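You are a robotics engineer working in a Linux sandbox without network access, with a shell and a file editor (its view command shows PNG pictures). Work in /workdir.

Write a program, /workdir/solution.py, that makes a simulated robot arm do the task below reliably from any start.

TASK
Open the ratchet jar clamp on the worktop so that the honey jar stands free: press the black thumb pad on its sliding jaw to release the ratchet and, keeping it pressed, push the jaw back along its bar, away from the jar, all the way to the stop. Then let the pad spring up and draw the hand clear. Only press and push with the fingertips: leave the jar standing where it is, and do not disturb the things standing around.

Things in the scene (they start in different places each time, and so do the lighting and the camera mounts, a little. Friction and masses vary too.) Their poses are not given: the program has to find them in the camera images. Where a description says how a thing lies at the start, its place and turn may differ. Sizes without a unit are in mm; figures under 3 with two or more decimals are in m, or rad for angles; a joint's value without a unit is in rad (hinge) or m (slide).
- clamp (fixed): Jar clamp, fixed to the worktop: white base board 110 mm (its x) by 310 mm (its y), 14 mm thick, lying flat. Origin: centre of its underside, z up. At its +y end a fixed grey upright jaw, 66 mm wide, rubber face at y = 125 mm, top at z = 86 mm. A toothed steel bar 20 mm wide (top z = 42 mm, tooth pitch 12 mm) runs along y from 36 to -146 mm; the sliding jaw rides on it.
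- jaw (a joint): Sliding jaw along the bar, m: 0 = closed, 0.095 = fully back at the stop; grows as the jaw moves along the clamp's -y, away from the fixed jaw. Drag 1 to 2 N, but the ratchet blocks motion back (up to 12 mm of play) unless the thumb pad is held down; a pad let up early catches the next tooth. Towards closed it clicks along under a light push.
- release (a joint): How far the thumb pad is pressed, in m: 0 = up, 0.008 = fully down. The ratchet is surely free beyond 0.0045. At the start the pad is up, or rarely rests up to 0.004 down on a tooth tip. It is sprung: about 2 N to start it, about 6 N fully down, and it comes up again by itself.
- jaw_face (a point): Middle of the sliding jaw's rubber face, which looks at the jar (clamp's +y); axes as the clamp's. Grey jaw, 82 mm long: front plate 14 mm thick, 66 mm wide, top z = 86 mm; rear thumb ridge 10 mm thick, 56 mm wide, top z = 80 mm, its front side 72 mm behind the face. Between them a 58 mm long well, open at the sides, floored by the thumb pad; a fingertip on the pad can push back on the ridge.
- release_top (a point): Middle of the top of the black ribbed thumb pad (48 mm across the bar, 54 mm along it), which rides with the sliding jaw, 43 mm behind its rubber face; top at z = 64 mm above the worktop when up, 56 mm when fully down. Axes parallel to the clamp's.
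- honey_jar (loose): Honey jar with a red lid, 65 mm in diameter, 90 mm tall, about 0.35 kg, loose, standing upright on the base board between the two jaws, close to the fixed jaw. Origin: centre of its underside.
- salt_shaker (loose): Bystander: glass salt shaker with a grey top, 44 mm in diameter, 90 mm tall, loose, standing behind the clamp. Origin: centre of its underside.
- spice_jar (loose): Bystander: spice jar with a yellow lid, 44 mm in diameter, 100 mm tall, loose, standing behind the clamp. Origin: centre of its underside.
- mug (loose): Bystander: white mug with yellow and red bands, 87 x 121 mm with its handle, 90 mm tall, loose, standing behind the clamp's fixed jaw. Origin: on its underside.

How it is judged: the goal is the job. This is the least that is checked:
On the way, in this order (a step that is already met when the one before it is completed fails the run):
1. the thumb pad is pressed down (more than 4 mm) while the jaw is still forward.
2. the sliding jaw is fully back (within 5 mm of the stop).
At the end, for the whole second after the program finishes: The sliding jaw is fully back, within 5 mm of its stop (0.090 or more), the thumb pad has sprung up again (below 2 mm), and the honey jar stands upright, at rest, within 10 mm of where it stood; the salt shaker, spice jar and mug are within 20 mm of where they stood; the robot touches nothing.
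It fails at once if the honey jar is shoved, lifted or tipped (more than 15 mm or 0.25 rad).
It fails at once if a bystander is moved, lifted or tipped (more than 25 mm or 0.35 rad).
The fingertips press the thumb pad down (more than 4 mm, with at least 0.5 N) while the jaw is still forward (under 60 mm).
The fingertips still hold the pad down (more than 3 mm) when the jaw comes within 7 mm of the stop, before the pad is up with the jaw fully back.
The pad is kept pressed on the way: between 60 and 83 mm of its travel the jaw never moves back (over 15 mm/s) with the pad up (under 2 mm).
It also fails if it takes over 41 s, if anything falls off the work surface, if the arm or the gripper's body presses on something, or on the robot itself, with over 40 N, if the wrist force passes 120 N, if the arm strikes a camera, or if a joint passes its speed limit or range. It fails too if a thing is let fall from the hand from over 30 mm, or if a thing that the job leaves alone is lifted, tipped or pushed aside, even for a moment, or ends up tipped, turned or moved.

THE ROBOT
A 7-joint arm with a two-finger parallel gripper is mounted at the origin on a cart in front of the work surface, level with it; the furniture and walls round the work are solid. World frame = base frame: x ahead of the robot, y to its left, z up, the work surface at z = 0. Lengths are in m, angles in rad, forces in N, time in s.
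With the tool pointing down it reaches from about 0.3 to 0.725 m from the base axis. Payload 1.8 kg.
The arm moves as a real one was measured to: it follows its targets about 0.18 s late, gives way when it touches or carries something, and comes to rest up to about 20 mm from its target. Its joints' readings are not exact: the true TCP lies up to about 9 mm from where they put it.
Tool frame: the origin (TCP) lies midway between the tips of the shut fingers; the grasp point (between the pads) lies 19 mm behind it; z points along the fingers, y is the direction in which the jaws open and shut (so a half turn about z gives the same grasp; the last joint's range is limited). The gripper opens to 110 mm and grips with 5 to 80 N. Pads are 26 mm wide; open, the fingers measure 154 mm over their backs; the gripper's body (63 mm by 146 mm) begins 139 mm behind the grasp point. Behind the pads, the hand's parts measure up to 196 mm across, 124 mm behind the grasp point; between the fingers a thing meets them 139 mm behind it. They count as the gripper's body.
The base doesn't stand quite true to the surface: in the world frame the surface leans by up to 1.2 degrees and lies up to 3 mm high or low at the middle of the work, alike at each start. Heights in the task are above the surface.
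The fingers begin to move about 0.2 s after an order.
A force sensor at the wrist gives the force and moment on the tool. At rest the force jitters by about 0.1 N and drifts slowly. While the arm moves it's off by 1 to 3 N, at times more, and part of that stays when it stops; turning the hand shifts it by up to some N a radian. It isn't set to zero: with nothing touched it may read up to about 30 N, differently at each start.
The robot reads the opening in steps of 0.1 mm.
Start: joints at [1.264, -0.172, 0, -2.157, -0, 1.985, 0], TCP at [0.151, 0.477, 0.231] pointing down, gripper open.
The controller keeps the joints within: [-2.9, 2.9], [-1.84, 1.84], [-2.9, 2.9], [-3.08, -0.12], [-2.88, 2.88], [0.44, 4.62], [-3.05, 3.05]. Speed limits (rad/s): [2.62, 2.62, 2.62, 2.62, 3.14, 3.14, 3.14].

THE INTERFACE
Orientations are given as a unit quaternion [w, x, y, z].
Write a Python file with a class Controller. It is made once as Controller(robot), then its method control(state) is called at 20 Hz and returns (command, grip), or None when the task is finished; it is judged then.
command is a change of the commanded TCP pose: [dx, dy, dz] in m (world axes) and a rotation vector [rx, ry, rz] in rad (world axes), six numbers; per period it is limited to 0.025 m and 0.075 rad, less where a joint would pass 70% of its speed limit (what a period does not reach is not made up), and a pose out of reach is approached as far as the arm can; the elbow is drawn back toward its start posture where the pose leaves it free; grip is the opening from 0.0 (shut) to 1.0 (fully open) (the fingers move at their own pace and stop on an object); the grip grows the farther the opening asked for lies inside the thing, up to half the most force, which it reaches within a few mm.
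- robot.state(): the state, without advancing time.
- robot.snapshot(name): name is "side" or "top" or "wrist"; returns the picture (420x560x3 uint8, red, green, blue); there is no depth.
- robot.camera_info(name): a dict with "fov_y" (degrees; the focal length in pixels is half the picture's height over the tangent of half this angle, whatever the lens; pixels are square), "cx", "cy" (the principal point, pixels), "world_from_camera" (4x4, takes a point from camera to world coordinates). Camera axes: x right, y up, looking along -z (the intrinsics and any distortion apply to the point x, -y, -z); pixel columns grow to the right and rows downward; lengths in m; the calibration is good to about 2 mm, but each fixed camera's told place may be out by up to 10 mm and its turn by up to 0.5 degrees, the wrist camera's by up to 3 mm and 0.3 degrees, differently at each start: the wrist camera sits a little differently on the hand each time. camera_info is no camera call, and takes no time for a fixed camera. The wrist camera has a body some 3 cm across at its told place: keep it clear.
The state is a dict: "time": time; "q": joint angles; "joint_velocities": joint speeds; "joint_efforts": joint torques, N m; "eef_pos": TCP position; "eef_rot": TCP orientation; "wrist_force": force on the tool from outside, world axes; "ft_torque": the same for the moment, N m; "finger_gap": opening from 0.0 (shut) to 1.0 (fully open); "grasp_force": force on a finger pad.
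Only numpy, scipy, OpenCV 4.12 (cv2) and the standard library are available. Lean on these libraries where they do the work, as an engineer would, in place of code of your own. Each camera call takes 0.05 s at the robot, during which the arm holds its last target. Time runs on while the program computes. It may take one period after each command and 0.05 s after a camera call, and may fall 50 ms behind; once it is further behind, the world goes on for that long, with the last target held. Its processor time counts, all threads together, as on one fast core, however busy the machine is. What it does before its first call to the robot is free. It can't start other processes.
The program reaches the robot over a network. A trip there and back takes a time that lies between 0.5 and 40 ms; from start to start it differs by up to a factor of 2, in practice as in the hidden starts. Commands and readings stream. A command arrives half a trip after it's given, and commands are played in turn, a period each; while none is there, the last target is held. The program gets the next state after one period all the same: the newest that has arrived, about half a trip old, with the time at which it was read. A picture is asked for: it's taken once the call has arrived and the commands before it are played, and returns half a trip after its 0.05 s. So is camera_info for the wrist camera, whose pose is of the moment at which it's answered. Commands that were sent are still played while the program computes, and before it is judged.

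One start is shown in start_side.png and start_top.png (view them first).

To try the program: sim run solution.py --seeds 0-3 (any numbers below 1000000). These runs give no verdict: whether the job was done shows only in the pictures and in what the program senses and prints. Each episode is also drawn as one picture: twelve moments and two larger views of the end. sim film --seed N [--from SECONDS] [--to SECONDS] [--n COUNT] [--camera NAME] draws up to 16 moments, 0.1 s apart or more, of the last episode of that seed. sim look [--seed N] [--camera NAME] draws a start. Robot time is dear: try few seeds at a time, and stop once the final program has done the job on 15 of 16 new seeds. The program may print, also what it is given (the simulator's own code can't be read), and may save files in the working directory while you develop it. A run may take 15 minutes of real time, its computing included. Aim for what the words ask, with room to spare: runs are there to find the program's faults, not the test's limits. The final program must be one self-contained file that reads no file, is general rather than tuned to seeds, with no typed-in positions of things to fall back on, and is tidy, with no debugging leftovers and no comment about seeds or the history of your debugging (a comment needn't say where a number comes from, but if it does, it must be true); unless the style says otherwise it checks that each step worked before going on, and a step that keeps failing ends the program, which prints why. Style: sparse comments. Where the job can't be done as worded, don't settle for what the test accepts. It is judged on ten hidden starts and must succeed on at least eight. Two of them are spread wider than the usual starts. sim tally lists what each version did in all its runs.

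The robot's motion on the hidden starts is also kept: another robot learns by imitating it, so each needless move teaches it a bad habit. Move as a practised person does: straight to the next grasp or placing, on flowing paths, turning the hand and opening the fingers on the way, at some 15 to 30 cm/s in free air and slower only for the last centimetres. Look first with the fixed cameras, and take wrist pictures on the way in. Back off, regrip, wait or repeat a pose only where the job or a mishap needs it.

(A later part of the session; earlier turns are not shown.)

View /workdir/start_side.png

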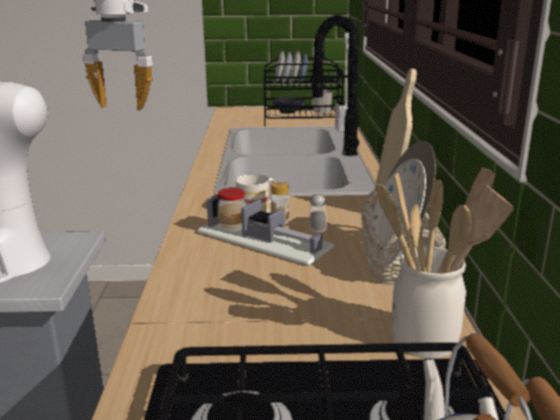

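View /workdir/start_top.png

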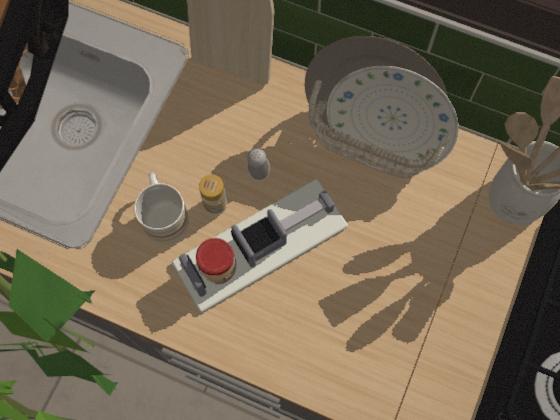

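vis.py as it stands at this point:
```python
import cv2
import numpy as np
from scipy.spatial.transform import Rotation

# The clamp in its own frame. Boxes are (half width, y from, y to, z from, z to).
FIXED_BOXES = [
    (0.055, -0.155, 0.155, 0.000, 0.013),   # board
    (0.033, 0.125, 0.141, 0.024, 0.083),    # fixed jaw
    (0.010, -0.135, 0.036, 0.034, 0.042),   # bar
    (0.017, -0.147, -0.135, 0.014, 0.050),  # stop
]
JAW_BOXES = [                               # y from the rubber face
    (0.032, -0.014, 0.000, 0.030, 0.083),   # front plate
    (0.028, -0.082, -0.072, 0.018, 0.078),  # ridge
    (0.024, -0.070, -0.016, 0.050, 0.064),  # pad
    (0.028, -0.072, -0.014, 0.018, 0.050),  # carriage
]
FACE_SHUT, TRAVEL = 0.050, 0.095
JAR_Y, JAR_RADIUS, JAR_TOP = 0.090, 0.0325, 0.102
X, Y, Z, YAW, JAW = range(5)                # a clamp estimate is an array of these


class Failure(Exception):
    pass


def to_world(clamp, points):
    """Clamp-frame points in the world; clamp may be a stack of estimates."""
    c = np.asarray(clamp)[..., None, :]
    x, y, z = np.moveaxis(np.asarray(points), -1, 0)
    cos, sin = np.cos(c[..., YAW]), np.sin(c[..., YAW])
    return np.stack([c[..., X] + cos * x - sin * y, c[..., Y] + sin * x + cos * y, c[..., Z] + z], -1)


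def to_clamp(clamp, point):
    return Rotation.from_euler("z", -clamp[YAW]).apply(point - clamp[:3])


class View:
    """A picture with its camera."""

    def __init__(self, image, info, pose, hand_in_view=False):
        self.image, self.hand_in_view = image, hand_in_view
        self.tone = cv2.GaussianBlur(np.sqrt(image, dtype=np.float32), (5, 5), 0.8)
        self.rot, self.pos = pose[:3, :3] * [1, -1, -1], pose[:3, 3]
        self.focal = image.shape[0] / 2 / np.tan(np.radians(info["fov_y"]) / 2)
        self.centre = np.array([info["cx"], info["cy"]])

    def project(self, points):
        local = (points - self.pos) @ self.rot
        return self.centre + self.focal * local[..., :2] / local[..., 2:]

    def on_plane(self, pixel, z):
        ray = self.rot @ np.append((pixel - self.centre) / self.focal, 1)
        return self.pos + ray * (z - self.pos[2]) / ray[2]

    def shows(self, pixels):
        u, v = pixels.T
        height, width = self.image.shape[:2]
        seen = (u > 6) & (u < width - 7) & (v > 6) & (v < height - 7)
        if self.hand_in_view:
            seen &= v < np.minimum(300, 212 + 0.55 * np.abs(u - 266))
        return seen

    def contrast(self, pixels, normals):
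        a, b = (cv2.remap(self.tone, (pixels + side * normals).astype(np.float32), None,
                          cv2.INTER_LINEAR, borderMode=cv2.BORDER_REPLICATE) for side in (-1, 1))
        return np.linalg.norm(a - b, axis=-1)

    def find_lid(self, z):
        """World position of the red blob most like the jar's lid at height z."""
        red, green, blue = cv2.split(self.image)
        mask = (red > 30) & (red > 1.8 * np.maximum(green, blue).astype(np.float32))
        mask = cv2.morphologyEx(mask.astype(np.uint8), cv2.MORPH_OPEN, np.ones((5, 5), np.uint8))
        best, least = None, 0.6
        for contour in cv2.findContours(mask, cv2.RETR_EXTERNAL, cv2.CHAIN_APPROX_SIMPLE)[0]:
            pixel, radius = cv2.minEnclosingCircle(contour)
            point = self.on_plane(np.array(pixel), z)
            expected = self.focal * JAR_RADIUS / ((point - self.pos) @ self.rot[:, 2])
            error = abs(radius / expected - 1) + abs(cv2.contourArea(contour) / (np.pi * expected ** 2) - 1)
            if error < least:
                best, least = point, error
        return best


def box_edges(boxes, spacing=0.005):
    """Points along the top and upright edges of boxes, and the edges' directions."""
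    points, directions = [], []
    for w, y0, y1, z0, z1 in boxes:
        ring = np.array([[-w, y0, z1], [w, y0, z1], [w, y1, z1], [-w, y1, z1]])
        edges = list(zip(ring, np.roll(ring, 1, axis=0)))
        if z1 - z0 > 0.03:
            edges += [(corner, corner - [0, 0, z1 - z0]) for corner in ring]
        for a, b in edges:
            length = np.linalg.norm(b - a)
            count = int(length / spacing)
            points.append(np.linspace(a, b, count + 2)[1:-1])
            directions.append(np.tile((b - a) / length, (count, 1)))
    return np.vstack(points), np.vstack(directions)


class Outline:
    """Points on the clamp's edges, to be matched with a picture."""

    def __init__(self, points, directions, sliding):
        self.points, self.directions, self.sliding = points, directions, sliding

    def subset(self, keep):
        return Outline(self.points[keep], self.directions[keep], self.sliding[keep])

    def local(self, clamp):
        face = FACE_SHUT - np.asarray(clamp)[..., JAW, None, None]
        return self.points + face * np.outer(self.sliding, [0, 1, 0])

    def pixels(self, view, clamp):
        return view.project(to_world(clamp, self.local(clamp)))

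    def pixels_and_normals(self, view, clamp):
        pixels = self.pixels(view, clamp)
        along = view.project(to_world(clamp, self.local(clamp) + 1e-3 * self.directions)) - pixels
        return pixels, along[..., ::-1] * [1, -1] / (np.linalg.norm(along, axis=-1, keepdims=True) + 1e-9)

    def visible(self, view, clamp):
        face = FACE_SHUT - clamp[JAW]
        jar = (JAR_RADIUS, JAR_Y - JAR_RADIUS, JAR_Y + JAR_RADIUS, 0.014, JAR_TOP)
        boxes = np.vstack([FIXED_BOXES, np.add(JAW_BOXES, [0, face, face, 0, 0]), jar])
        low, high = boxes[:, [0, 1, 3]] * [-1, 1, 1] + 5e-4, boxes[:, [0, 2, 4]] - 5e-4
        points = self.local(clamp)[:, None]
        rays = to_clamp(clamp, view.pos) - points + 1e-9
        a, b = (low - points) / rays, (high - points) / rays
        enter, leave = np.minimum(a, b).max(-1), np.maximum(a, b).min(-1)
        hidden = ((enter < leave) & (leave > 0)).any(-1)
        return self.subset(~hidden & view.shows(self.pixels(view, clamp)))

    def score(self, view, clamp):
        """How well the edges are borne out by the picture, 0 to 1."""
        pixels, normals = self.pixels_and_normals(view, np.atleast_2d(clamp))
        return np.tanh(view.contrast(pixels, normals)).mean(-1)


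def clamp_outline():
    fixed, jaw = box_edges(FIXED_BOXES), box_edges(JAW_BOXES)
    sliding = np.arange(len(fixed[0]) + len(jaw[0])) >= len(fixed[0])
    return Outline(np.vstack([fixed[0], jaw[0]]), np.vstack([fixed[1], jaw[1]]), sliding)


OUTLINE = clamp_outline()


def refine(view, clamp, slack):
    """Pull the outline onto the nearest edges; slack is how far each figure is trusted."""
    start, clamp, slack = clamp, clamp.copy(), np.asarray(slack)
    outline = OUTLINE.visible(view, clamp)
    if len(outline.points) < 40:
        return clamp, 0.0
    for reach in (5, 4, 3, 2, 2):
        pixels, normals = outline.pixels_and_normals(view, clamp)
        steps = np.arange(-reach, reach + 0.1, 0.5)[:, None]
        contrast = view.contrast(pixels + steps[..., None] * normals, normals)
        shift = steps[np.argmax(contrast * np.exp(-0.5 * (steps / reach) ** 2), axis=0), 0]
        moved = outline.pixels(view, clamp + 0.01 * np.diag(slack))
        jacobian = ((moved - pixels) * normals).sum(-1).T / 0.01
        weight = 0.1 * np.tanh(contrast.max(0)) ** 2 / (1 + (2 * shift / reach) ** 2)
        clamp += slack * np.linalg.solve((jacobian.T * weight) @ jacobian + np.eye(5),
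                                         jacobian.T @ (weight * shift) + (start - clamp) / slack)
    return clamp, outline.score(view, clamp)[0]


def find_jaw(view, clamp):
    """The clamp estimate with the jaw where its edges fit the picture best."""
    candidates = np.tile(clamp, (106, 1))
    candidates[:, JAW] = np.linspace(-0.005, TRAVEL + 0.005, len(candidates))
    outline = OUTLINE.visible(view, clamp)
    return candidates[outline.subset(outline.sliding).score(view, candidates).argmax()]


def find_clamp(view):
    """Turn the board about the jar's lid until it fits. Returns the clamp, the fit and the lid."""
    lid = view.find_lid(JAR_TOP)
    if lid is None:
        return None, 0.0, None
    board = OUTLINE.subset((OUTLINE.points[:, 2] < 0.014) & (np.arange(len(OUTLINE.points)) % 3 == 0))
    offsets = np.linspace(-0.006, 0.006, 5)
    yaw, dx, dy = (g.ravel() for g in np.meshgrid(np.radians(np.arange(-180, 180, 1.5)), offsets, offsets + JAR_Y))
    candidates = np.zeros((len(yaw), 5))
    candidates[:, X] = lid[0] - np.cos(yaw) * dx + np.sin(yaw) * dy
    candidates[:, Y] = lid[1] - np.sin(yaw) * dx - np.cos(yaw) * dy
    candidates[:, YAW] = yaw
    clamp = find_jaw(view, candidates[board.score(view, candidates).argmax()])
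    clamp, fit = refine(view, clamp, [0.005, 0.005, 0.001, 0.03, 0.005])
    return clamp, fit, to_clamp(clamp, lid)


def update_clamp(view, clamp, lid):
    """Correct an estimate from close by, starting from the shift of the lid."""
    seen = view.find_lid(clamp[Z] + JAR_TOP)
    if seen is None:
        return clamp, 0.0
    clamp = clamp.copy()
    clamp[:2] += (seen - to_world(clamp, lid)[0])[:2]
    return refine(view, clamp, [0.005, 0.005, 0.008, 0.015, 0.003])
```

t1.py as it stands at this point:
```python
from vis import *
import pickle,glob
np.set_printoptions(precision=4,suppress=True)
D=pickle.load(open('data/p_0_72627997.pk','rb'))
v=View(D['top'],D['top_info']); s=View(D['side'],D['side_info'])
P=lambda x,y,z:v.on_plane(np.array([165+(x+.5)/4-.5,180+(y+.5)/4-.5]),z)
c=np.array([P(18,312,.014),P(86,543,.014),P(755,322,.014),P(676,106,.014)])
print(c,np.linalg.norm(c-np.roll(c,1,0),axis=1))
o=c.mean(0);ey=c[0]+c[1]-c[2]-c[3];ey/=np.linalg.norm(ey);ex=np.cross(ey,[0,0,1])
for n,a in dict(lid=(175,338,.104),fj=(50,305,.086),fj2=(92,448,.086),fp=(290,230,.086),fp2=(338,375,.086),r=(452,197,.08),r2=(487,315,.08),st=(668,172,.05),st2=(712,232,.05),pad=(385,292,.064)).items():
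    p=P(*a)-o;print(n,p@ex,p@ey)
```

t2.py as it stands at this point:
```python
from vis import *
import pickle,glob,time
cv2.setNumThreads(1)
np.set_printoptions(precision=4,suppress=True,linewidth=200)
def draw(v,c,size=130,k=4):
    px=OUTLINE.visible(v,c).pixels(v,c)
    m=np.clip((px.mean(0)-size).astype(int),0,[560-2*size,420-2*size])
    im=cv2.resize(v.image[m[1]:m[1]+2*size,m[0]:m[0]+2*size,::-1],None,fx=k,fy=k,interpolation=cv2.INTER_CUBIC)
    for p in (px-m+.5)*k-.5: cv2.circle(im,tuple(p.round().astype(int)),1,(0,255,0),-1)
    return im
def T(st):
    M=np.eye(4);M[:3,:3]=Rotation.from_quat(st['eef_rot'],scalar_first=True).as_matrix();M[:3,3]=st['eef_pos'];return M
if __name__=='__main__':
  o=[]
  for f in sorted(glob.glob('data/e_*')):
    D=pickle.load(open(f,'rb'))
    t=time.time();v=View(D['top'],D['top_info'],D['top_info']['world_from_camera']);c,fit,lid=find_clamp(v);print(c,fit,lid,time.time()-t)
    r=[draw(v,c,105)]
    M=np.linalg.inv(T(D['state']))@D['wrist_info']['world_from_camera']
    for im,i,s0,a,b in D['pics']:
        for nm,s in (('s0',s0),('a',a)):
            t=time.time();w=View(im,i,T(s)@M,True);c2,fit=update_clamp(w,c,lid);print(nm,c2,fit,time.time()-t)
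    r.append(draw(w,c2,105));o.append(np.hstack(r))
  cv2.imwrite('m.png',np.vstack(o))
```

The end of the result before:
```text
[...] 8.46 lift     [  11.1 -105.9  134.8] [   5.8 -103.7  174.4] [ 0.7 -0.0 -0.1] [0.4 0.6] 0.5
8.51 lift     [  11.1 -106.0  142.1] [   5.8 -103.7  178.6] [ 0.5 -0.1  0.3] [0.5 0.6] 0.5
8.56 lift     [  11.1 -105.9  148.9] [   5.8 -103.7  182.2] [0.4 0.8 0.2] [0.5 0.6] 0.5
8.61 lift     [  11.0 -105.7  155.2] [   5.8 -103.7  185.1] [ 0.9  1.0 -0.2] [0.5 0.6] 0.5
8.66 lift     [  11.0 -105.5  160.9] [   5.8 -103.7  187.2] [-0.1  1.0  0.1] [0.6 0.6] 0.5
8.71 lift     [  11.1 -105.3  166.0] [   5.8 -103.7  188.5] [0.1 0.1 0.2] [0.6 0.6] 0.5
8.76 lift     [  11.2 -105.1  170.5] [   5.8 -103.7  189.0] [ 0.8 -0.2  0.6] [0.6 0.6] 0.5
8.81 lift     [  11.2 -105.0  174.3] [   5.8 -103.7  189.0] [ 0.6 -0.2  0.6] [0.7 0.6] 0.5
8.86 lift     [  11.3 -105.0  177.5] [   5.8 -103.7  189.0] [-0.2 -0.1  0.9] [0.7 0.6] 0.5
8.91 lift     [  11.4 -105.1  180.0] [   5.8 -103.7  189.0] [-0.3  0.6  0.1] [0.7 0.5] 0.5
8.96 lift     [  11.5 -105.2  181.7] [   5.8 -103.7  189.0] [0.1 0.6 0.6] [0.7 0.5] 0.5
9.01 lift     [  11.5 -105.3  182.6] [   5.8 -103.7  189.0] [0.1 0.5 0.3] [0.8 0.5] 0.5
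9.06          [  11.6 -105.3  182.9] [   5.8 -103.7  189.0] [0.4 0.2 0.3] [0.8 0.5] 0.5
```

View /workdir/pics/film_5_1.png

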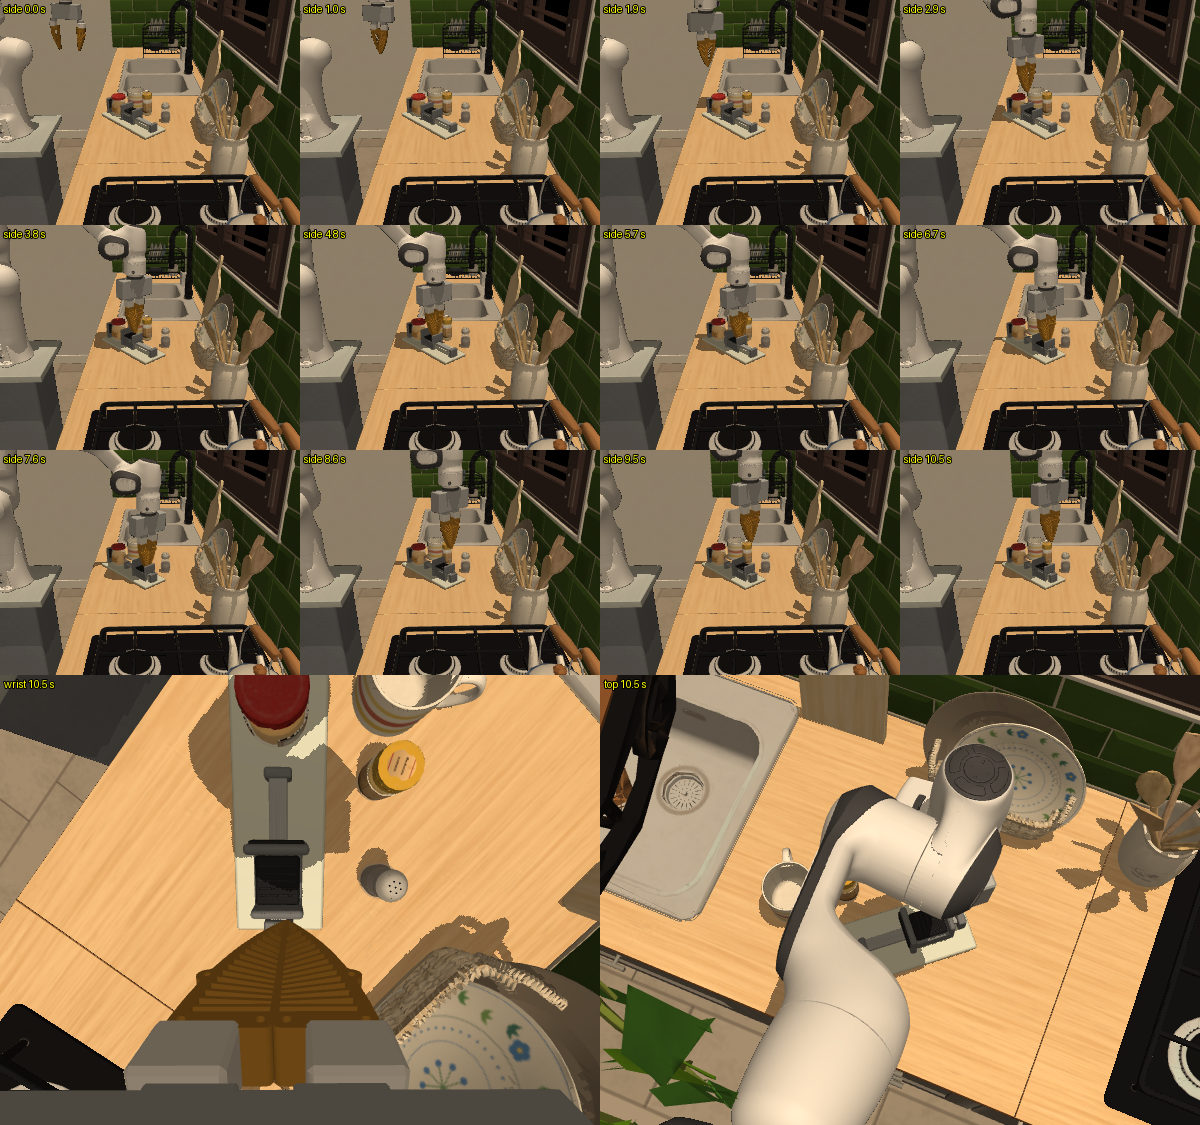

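```bash
cd /workdir; sim film --seed 1 --from 4.3 --to 7.3 --n 4 --camera wrist;  sim film --seed 1 --from 4.9 --to 7.3 --n 2 --camera side; cat > t3.py <<'E'
import sys
from t2 import *
D=pickle.load(open(f'data/r_{sys.argv[1]}.pk','rb'))
c=D['log'][-1][4]
V=[View(*a,**k) for a,k in D['views']]
c2,f=refine(V[-1],np.r_[c[:4],TRAVEL],[.005,.005,.008,.015,.005]);print(c,c2,f)
cv2.imwrite('m.png',np.hstack([draw(V[1],c,110),draw(V[-1],c2,110)]))
E
python3 t3.py 72624764
```

View /workdir/m.png

```text
picture: /workdir/pics/part_0_1.png
picture: /workdir/pics/part_1_1.png
[ 0.4815  0.0523 -0.003   0.7108  0.0174] [ 0.4798  0.047  -0.0022  0.7138  0.092 ] 0.84416974
```

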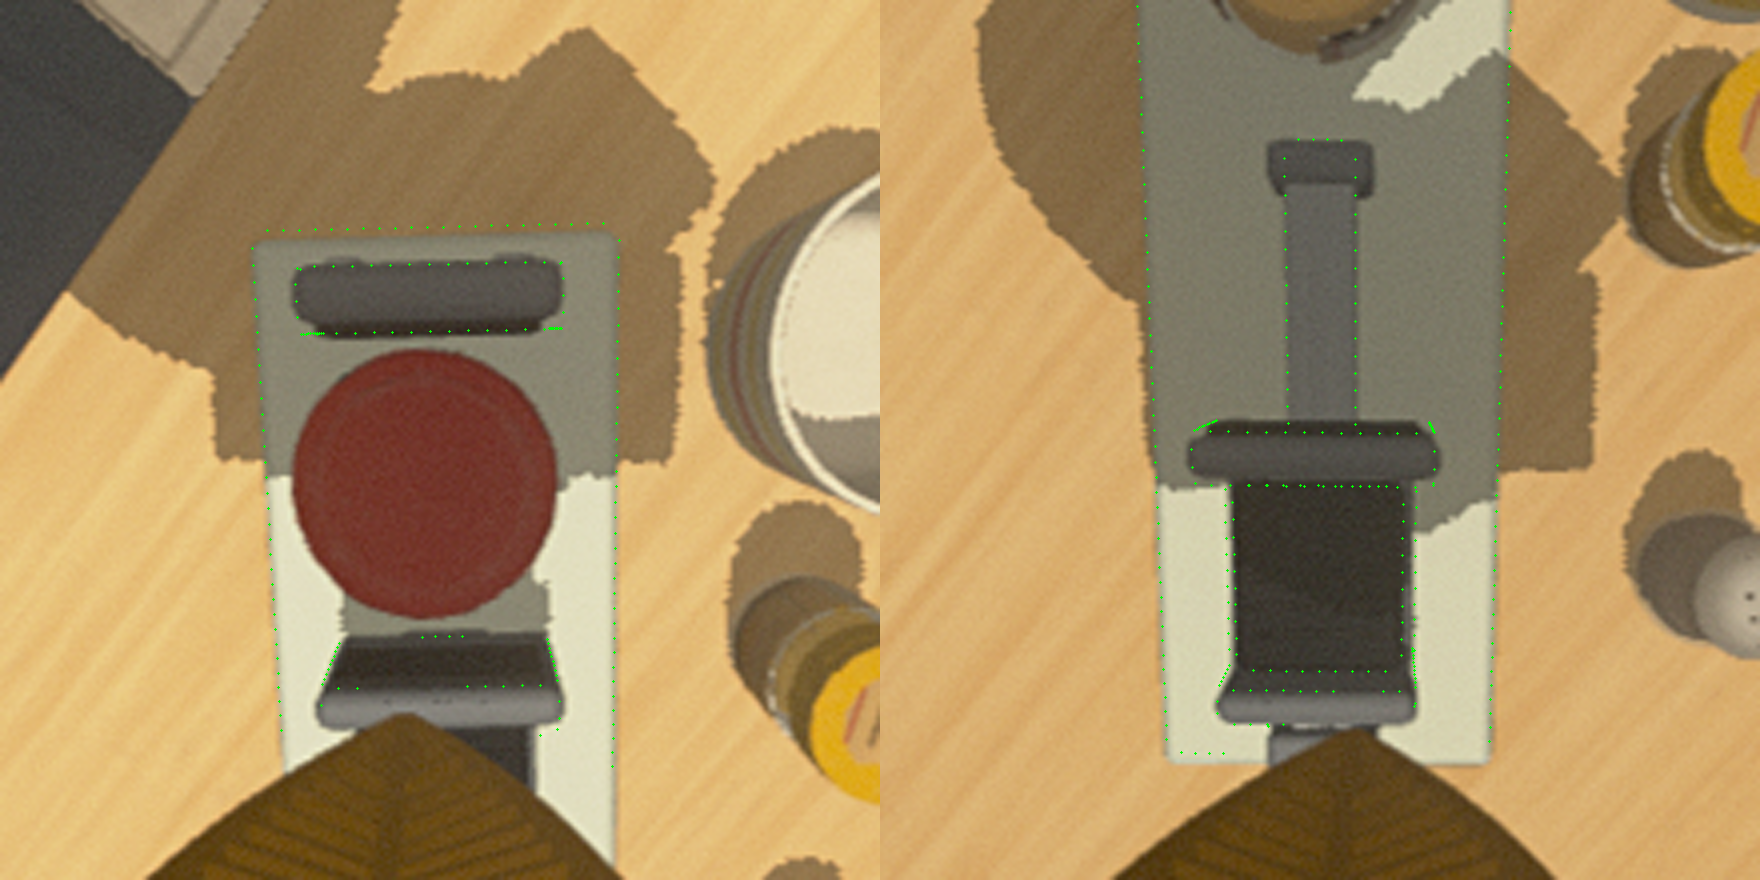

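View /workdir/pics/part_0_1.png

View /workdir/pics/part_1_1.png

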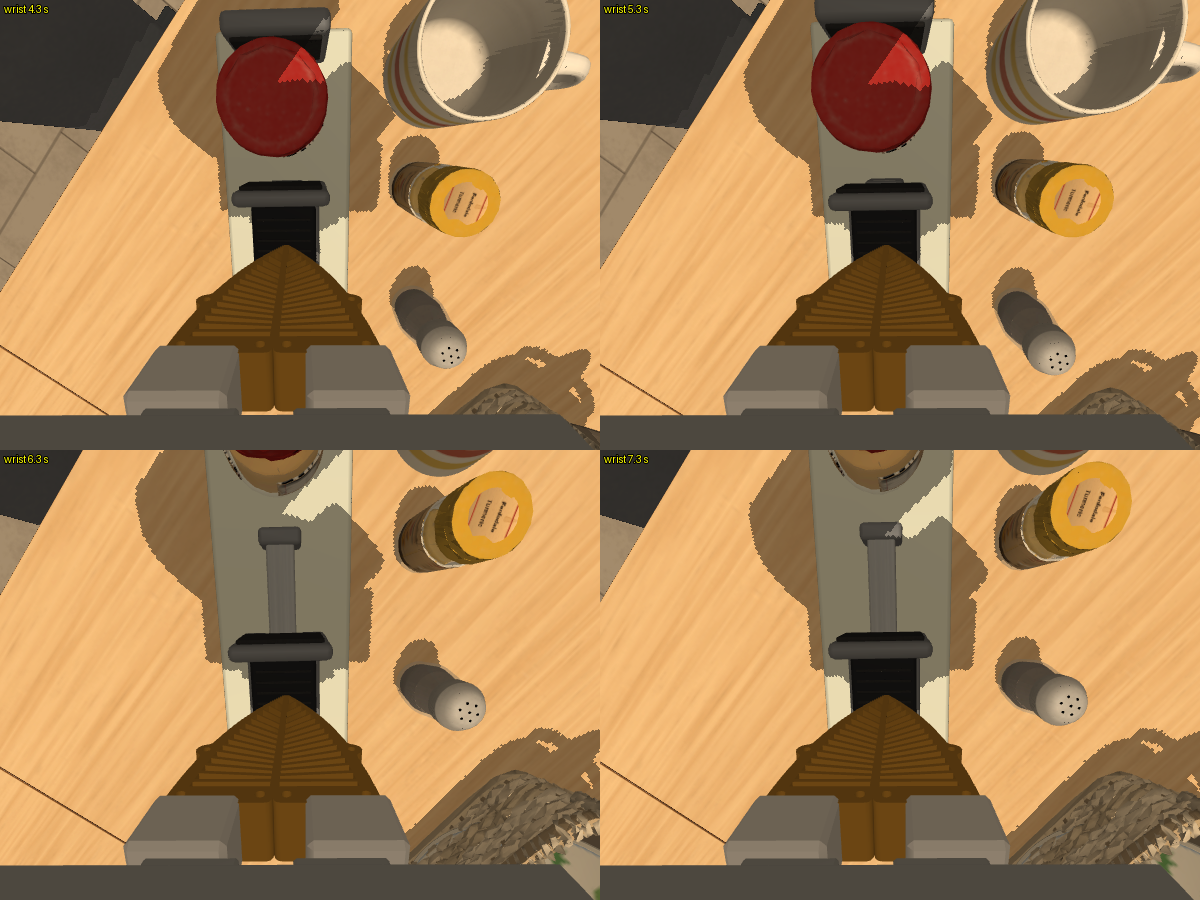

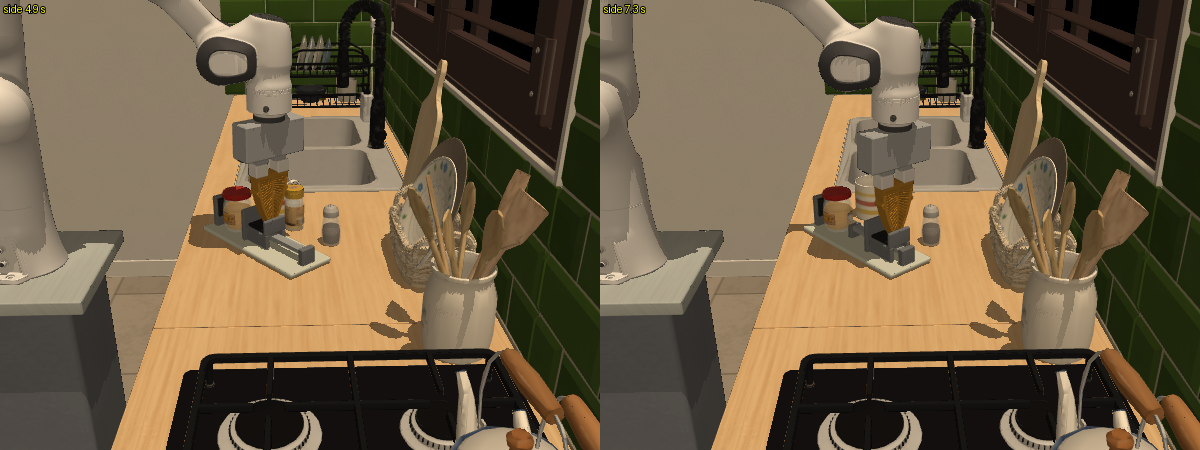

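```bash
cd /workdir; mkdir -p looks; for s in $(seq 100 159); do f=$(sim look --seed $s --camera top | awk '{print $2}'); mv $f looks/$s.png; done
python3 - <<'E'
import re
s=open('vis.py').read()
s=s.replace("(0.055, -0.155, 0.155, 0.000, 0.013),   # board","(0.0545, -0.154, 0.154, 0.000, 0.011),  # board")
s=s.replace("""    (0.010, -0.135, 0.036, 0.034, 0.042),   # bar
""","""    (0.015, 0.024, 0.036, 0.014, 0.042),    # post under the bar
    (0.010, -0.135, 0.024, 0.034, 0.042),   # bar
""")
open('vis.py','w').write(s)
E
cat > t4.py <<'E'
from t2 import *
D=pickle.load(open('data/p_0_72627997.pk','rb'));i=D['top_info']
o=[];C=[]
for f in sorted(glob.glob('looks/*.png')):
    v=View(cv2.imread(f)[...,::-1].copy(),i,i['world_from_camera']);c,fit,lid=find_clamp(v);print(f,c,fit,lid)
    if c is not None: o.append(draw(v,c,105,1));C.append(c)
print(np.min(C,0),np.max(C,0))
o+=[o[0]*0]*(-len(o)%8)
cv2.imwrite('m.png',np.vstack([np.hstack(o[k:k+8]) for k in range(0,len(o),8)]))
E
sed -i 's/cv2.circle(im,tuple(p.round().astype(int)),1,/cv2.circle(im,tuple(p.round().astype(int)),int(k>1),/' t2.py
python3 t4.py
```

View /workdir/m.png

```text
looks/100.png [ 0.5481  0.1375 -0.0001  0.096   0.0144] 0.72799414 [0.0032 0.0831 0.1021]
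looks/101.png [ 0.4875 -0.0083 -0.0004  0.4965  0.0118] 0.8245719 [-0.0031  0.0845  0.1024]
looks/102.png [ 0.4921  0.1028 -0.0002  0.3092  0.0164] 0.779016 [0.0011 0.0897 0.1022]
looks/103.png [ 0.3881 -0.0427 -0.0003  0.0232  0.0008] 0.78698415 [0.0043 0.085  0.1023]
looks/104.png [ 0.5422  0.0965 -0.0003 -0.1042  0.0093] 0.89378774 [-0.0025  0.0879  0.1023]
looks/105.png [ 0.4885  0.0735 -0.0002  0.1161  0.0149] 0.81447834 [0.0001 0.0837 0.1022]
looks/106.png [ 0.4149 -0.0626 -0.0003 -0.1233  0.0169] 0.82966936 [0.0037 0.0882 0.1023]
looks/107.png [ 0.4094 -0.0273 -0.0002  0.1952  0.0036] 0.7779328 [0.0042 0.084  0.1022]
looks/108.png [ 0.5135  0.0932 -0.0002 -0.0223 -0.0043] 0.8353254 [-0.0028  0.0873  0.1022]
looks/109.png [ 0.4424  0.0493 -0.0002 -0.2829  0.008 ] 0.84500253 [0.0016 0.0872 0.1022]
looks/110.png [ 0.5033  0.0604 -0.0002  0.0789  0.0209] 0.8190621 [-0.0017  0.0854  0.1022]
looks/111.png [ 0.4162  0.0232 -0.0001 -0.059   0.0189] 0.89785504 [0.0027 0.0871 0.1021]
looks/112.png [ 0.4438  0.0945 -0.0001 -0.4694 -0.0062] 0.8377577 [-0.0031  0.0903  0.1021]
looks/113.png [ 0.5555  0.0177 -0.0003  0.6508  0.0175] 0.78806245 [-0.003   0.0887  0.1023]
looks/114.png [ 0.4094 -0.0293 -0.0004  0.1317  0.0085] 0.79743797 [0.0007 0.0881 0.1024]
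looks/115.png None 0.0 None
looks/116.png [ 0.5331  0.1473 -0.0003  0.2283  0.0137] 0.8549188 [-0.001   0.087   0.1023]
looks/117.png [ 0.4755 -0.0392 -0.0003 -0.0709  0.0174] 0.79803497 [-0.0038  0.083   0.1023]
looks/118.png [ 0.4947  0.2022 -0.0002 -0.2882  0.0189] 0.8275318 [-0.0002  0.0846  0.1022]
looks/119.png [ 0.5276  0.1862 -0.0002  0.1392  0.0091] 0.7889152 [0.0009 0.0834 0.1022]
looks/120.png [ 0.5229 -0.0062 -0.0004  0.1819 -0.0001] 0.8379892 [-0.0026  0.087   0.1024]
looks/121.png [ 0.5198  0.0126 -0.0003  0.3419  0.0083] 0.79141533 [-0.0006  0.0905  0.1023]
looks/122.png [ 0.5487  0.0943 -0.0002 -0.0696  0.0061] 0.7929718 [-0.0033  0.089   0.1022]
looks/123.png [ 0.4745 -0.0871 -0.0004 -0.0962  0.    ] 0.8208621 [0.0017 0.0879 0.1024]
looks/124.png [ 0.4582  0.0801 -0.0001 -0.1313  0.0198] 0.8034127 [0.0026 0.0854 0.1021]
looks/125.png [ 0.4948 -0.0394 -0.0004  0.1975  0.0033] 0.8015678 [0.0019 0.0868 0.1024]
looks/126.png [ 0.5111  0.1437 -0.0002  0.0362  0.0048] 0.8605107 [-0.0055  0.0873  0.1022]
looks/127.png [ 0.5237  0.0258 -0.0004  0.2411 -0.0014] 0.8450241 [-0.0039  0.0871  0.1024]
looks/128.png [ 0.4752  0.0113 -0.0002 -0.2124  0.0216] 0.8862407 [-0.0038  0.0873  0.1022]
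looks/129.png [ 0.4436 -0.0628 -0.0002  0.14    0.0086] 0.86956394 [0.003  0.0877 0.1022]
looks/130.png [ 0.4395  0.0337 -0.0001 -0.0509 -0.0011] 0.80784106 [0.0011 0.0846 0.1021]
looks/131.png [ 0.529   0.0518 -0.     -0.3829  0.0024] 0.7448116 [-0.0008  0.0846  0.102 ]
looks/132.png [ 0.5386  0.1075 -0.0004  0.3157  0.0138] 0.8099524 [-0.0009  0.0862  0.1024]
looks/133.png [ 0.4877  0.097  -0.0001  0.0415  0.0219] 0.7711988 [0.001  0.0823 0.1021]
looks/134.png [ 0.493  -0.0189 -0.0003  0.4981  0.0023] 0.90678596 [-0.0023  0.0889  0.1023]
looks/135.png [ 0.4618 -0.0085 -0.0002  0.1237  0.0017] 0.7775224 [-0.0043  0.0903  0.1022]
looks/136.png [ 0.4881 -0.035  -0.0001  0.2121  0.0154] 0.736329 [0.002  0.0911 0.1021]
looks/137.png [ 0.4816  0.0501 -0.0002 -0.1258  0.0155] 0.8220352 [-0.0006  0.086   0.1022]
looks/138.png [ 0.4498  0.0432 -0.0004  0.3602  0.0079] 0.78641075 [0.0022 0.0864 0.1024]
looks/139.png [ 0.4792  0.1126 -0.0002 -0.149  -0.0061] 0.80115396 [0.0029 0.0862 0.1022]
looks/140.png [ 0.5812  0.1455 -0.0001 -0.402   0.0131] 0.8566174 [0.0008 0.0874 0.1021]
looks/141.png [ 0.4429  0.1114 -0.0002 -0.4873  0.0046] 0.87312686 [0.0008 0.0881 0.1022]
looks/142.png [ 0.5009 -0.0352 -0.0003  0.4589  0.013 ] 0.8711105 [0.0021 0.089  0.1023]
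looks/143.png [ 0.5251  0.1073 -0.0002  0.2937  0.0059] 0.75688535 [-0.0021  0.0907  0.1022]
looks/144.png [ 0.4954  0.0868 -0.0003  0.281   0.0151] 0.7689983 [0.0021 0.0853 0.1023]
looks/145.png [ 0.4509  0.0429 -0.0003  0.5778  0.0098] 0.82611805 [-0.0008  0.0887  0.1023]
looks/146.png [ 0.5235  0.1052 -0.0001 -0.0064  0.0105] 0.7804095 [0.0027 0.0806 0.1021]
looks/147.png [ 0.4847  0.1266 -0.0003  0.0932  0.0135] 0.83960164 [-0.      0.085   0.1023]
looks/148.png [ 0.4724  0.0064 -0.0003  0.462   0.0085] 0.8448333 [-0.0012  0.0871  0.1023]
looks/149.png [ 0.3979  0.0559 -0.0002 -0.0354  0.0131] 0.81813395 [0.0009 0.0838 0.1022]
looks/150.png [ 0.4282  0.0803 -0.0002 -0.5525  0.006 ] 0.8334295 [0.0003 0.0888 0.1022]
looks/151.png [ 0.4572 -0.0691 -0.0002  0.1345  0.0002] 0.81769544 [-0.0002  0.0904  0.1022]
looks/152.png [ 0.5318  0.0462 -0.0002 -0.1895  0.0202] 0.8838623 [-0.0008  0.0871  0.1022]
looks/153.png [ 0.4464  0.1337 -0.0002  0.3615  0.0216] 0.78182197 [-0.0009  0.0854  0.1022]
looks/154.png [ 0.5362  0.1708 -0.0002 -0.4688  0.011 ] 0.85097903 [0.0026 0.0829 0.1022]
looks/155.png [ 0.558   0.123  -0.0003 -0.0166  0.0002] 0.86852026 [-0.0048  0.0872  0.1023]
looks/156.png [ 0.4329 -0.1793  0.     -0.4537 -0.003 ] 0.6872863 [-0.0002  0.095   0.102 ]
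looks/157.png [ 0.5375  0.1419 -0.0001  0.1421 -0.006 ] 0.849611 [-0.0036  0.0921  0.1021]
looks/158.png [ 0.5383  0.0298 -0.0001  0.1947 -0.0065] 0.7528153 [0.0016 0.0919 0.1021]
looks/159.png [ 0.4197  0.0111 -0.0001 -0.2766  0.0213] 0.8487339 [0.0052 0.0825 0.1021]
[ 0.3881 -0.1793 -0.0004 -0.5525 -0.0065] [0.5812 0.2022 0.     0.6508 0.0219]
```

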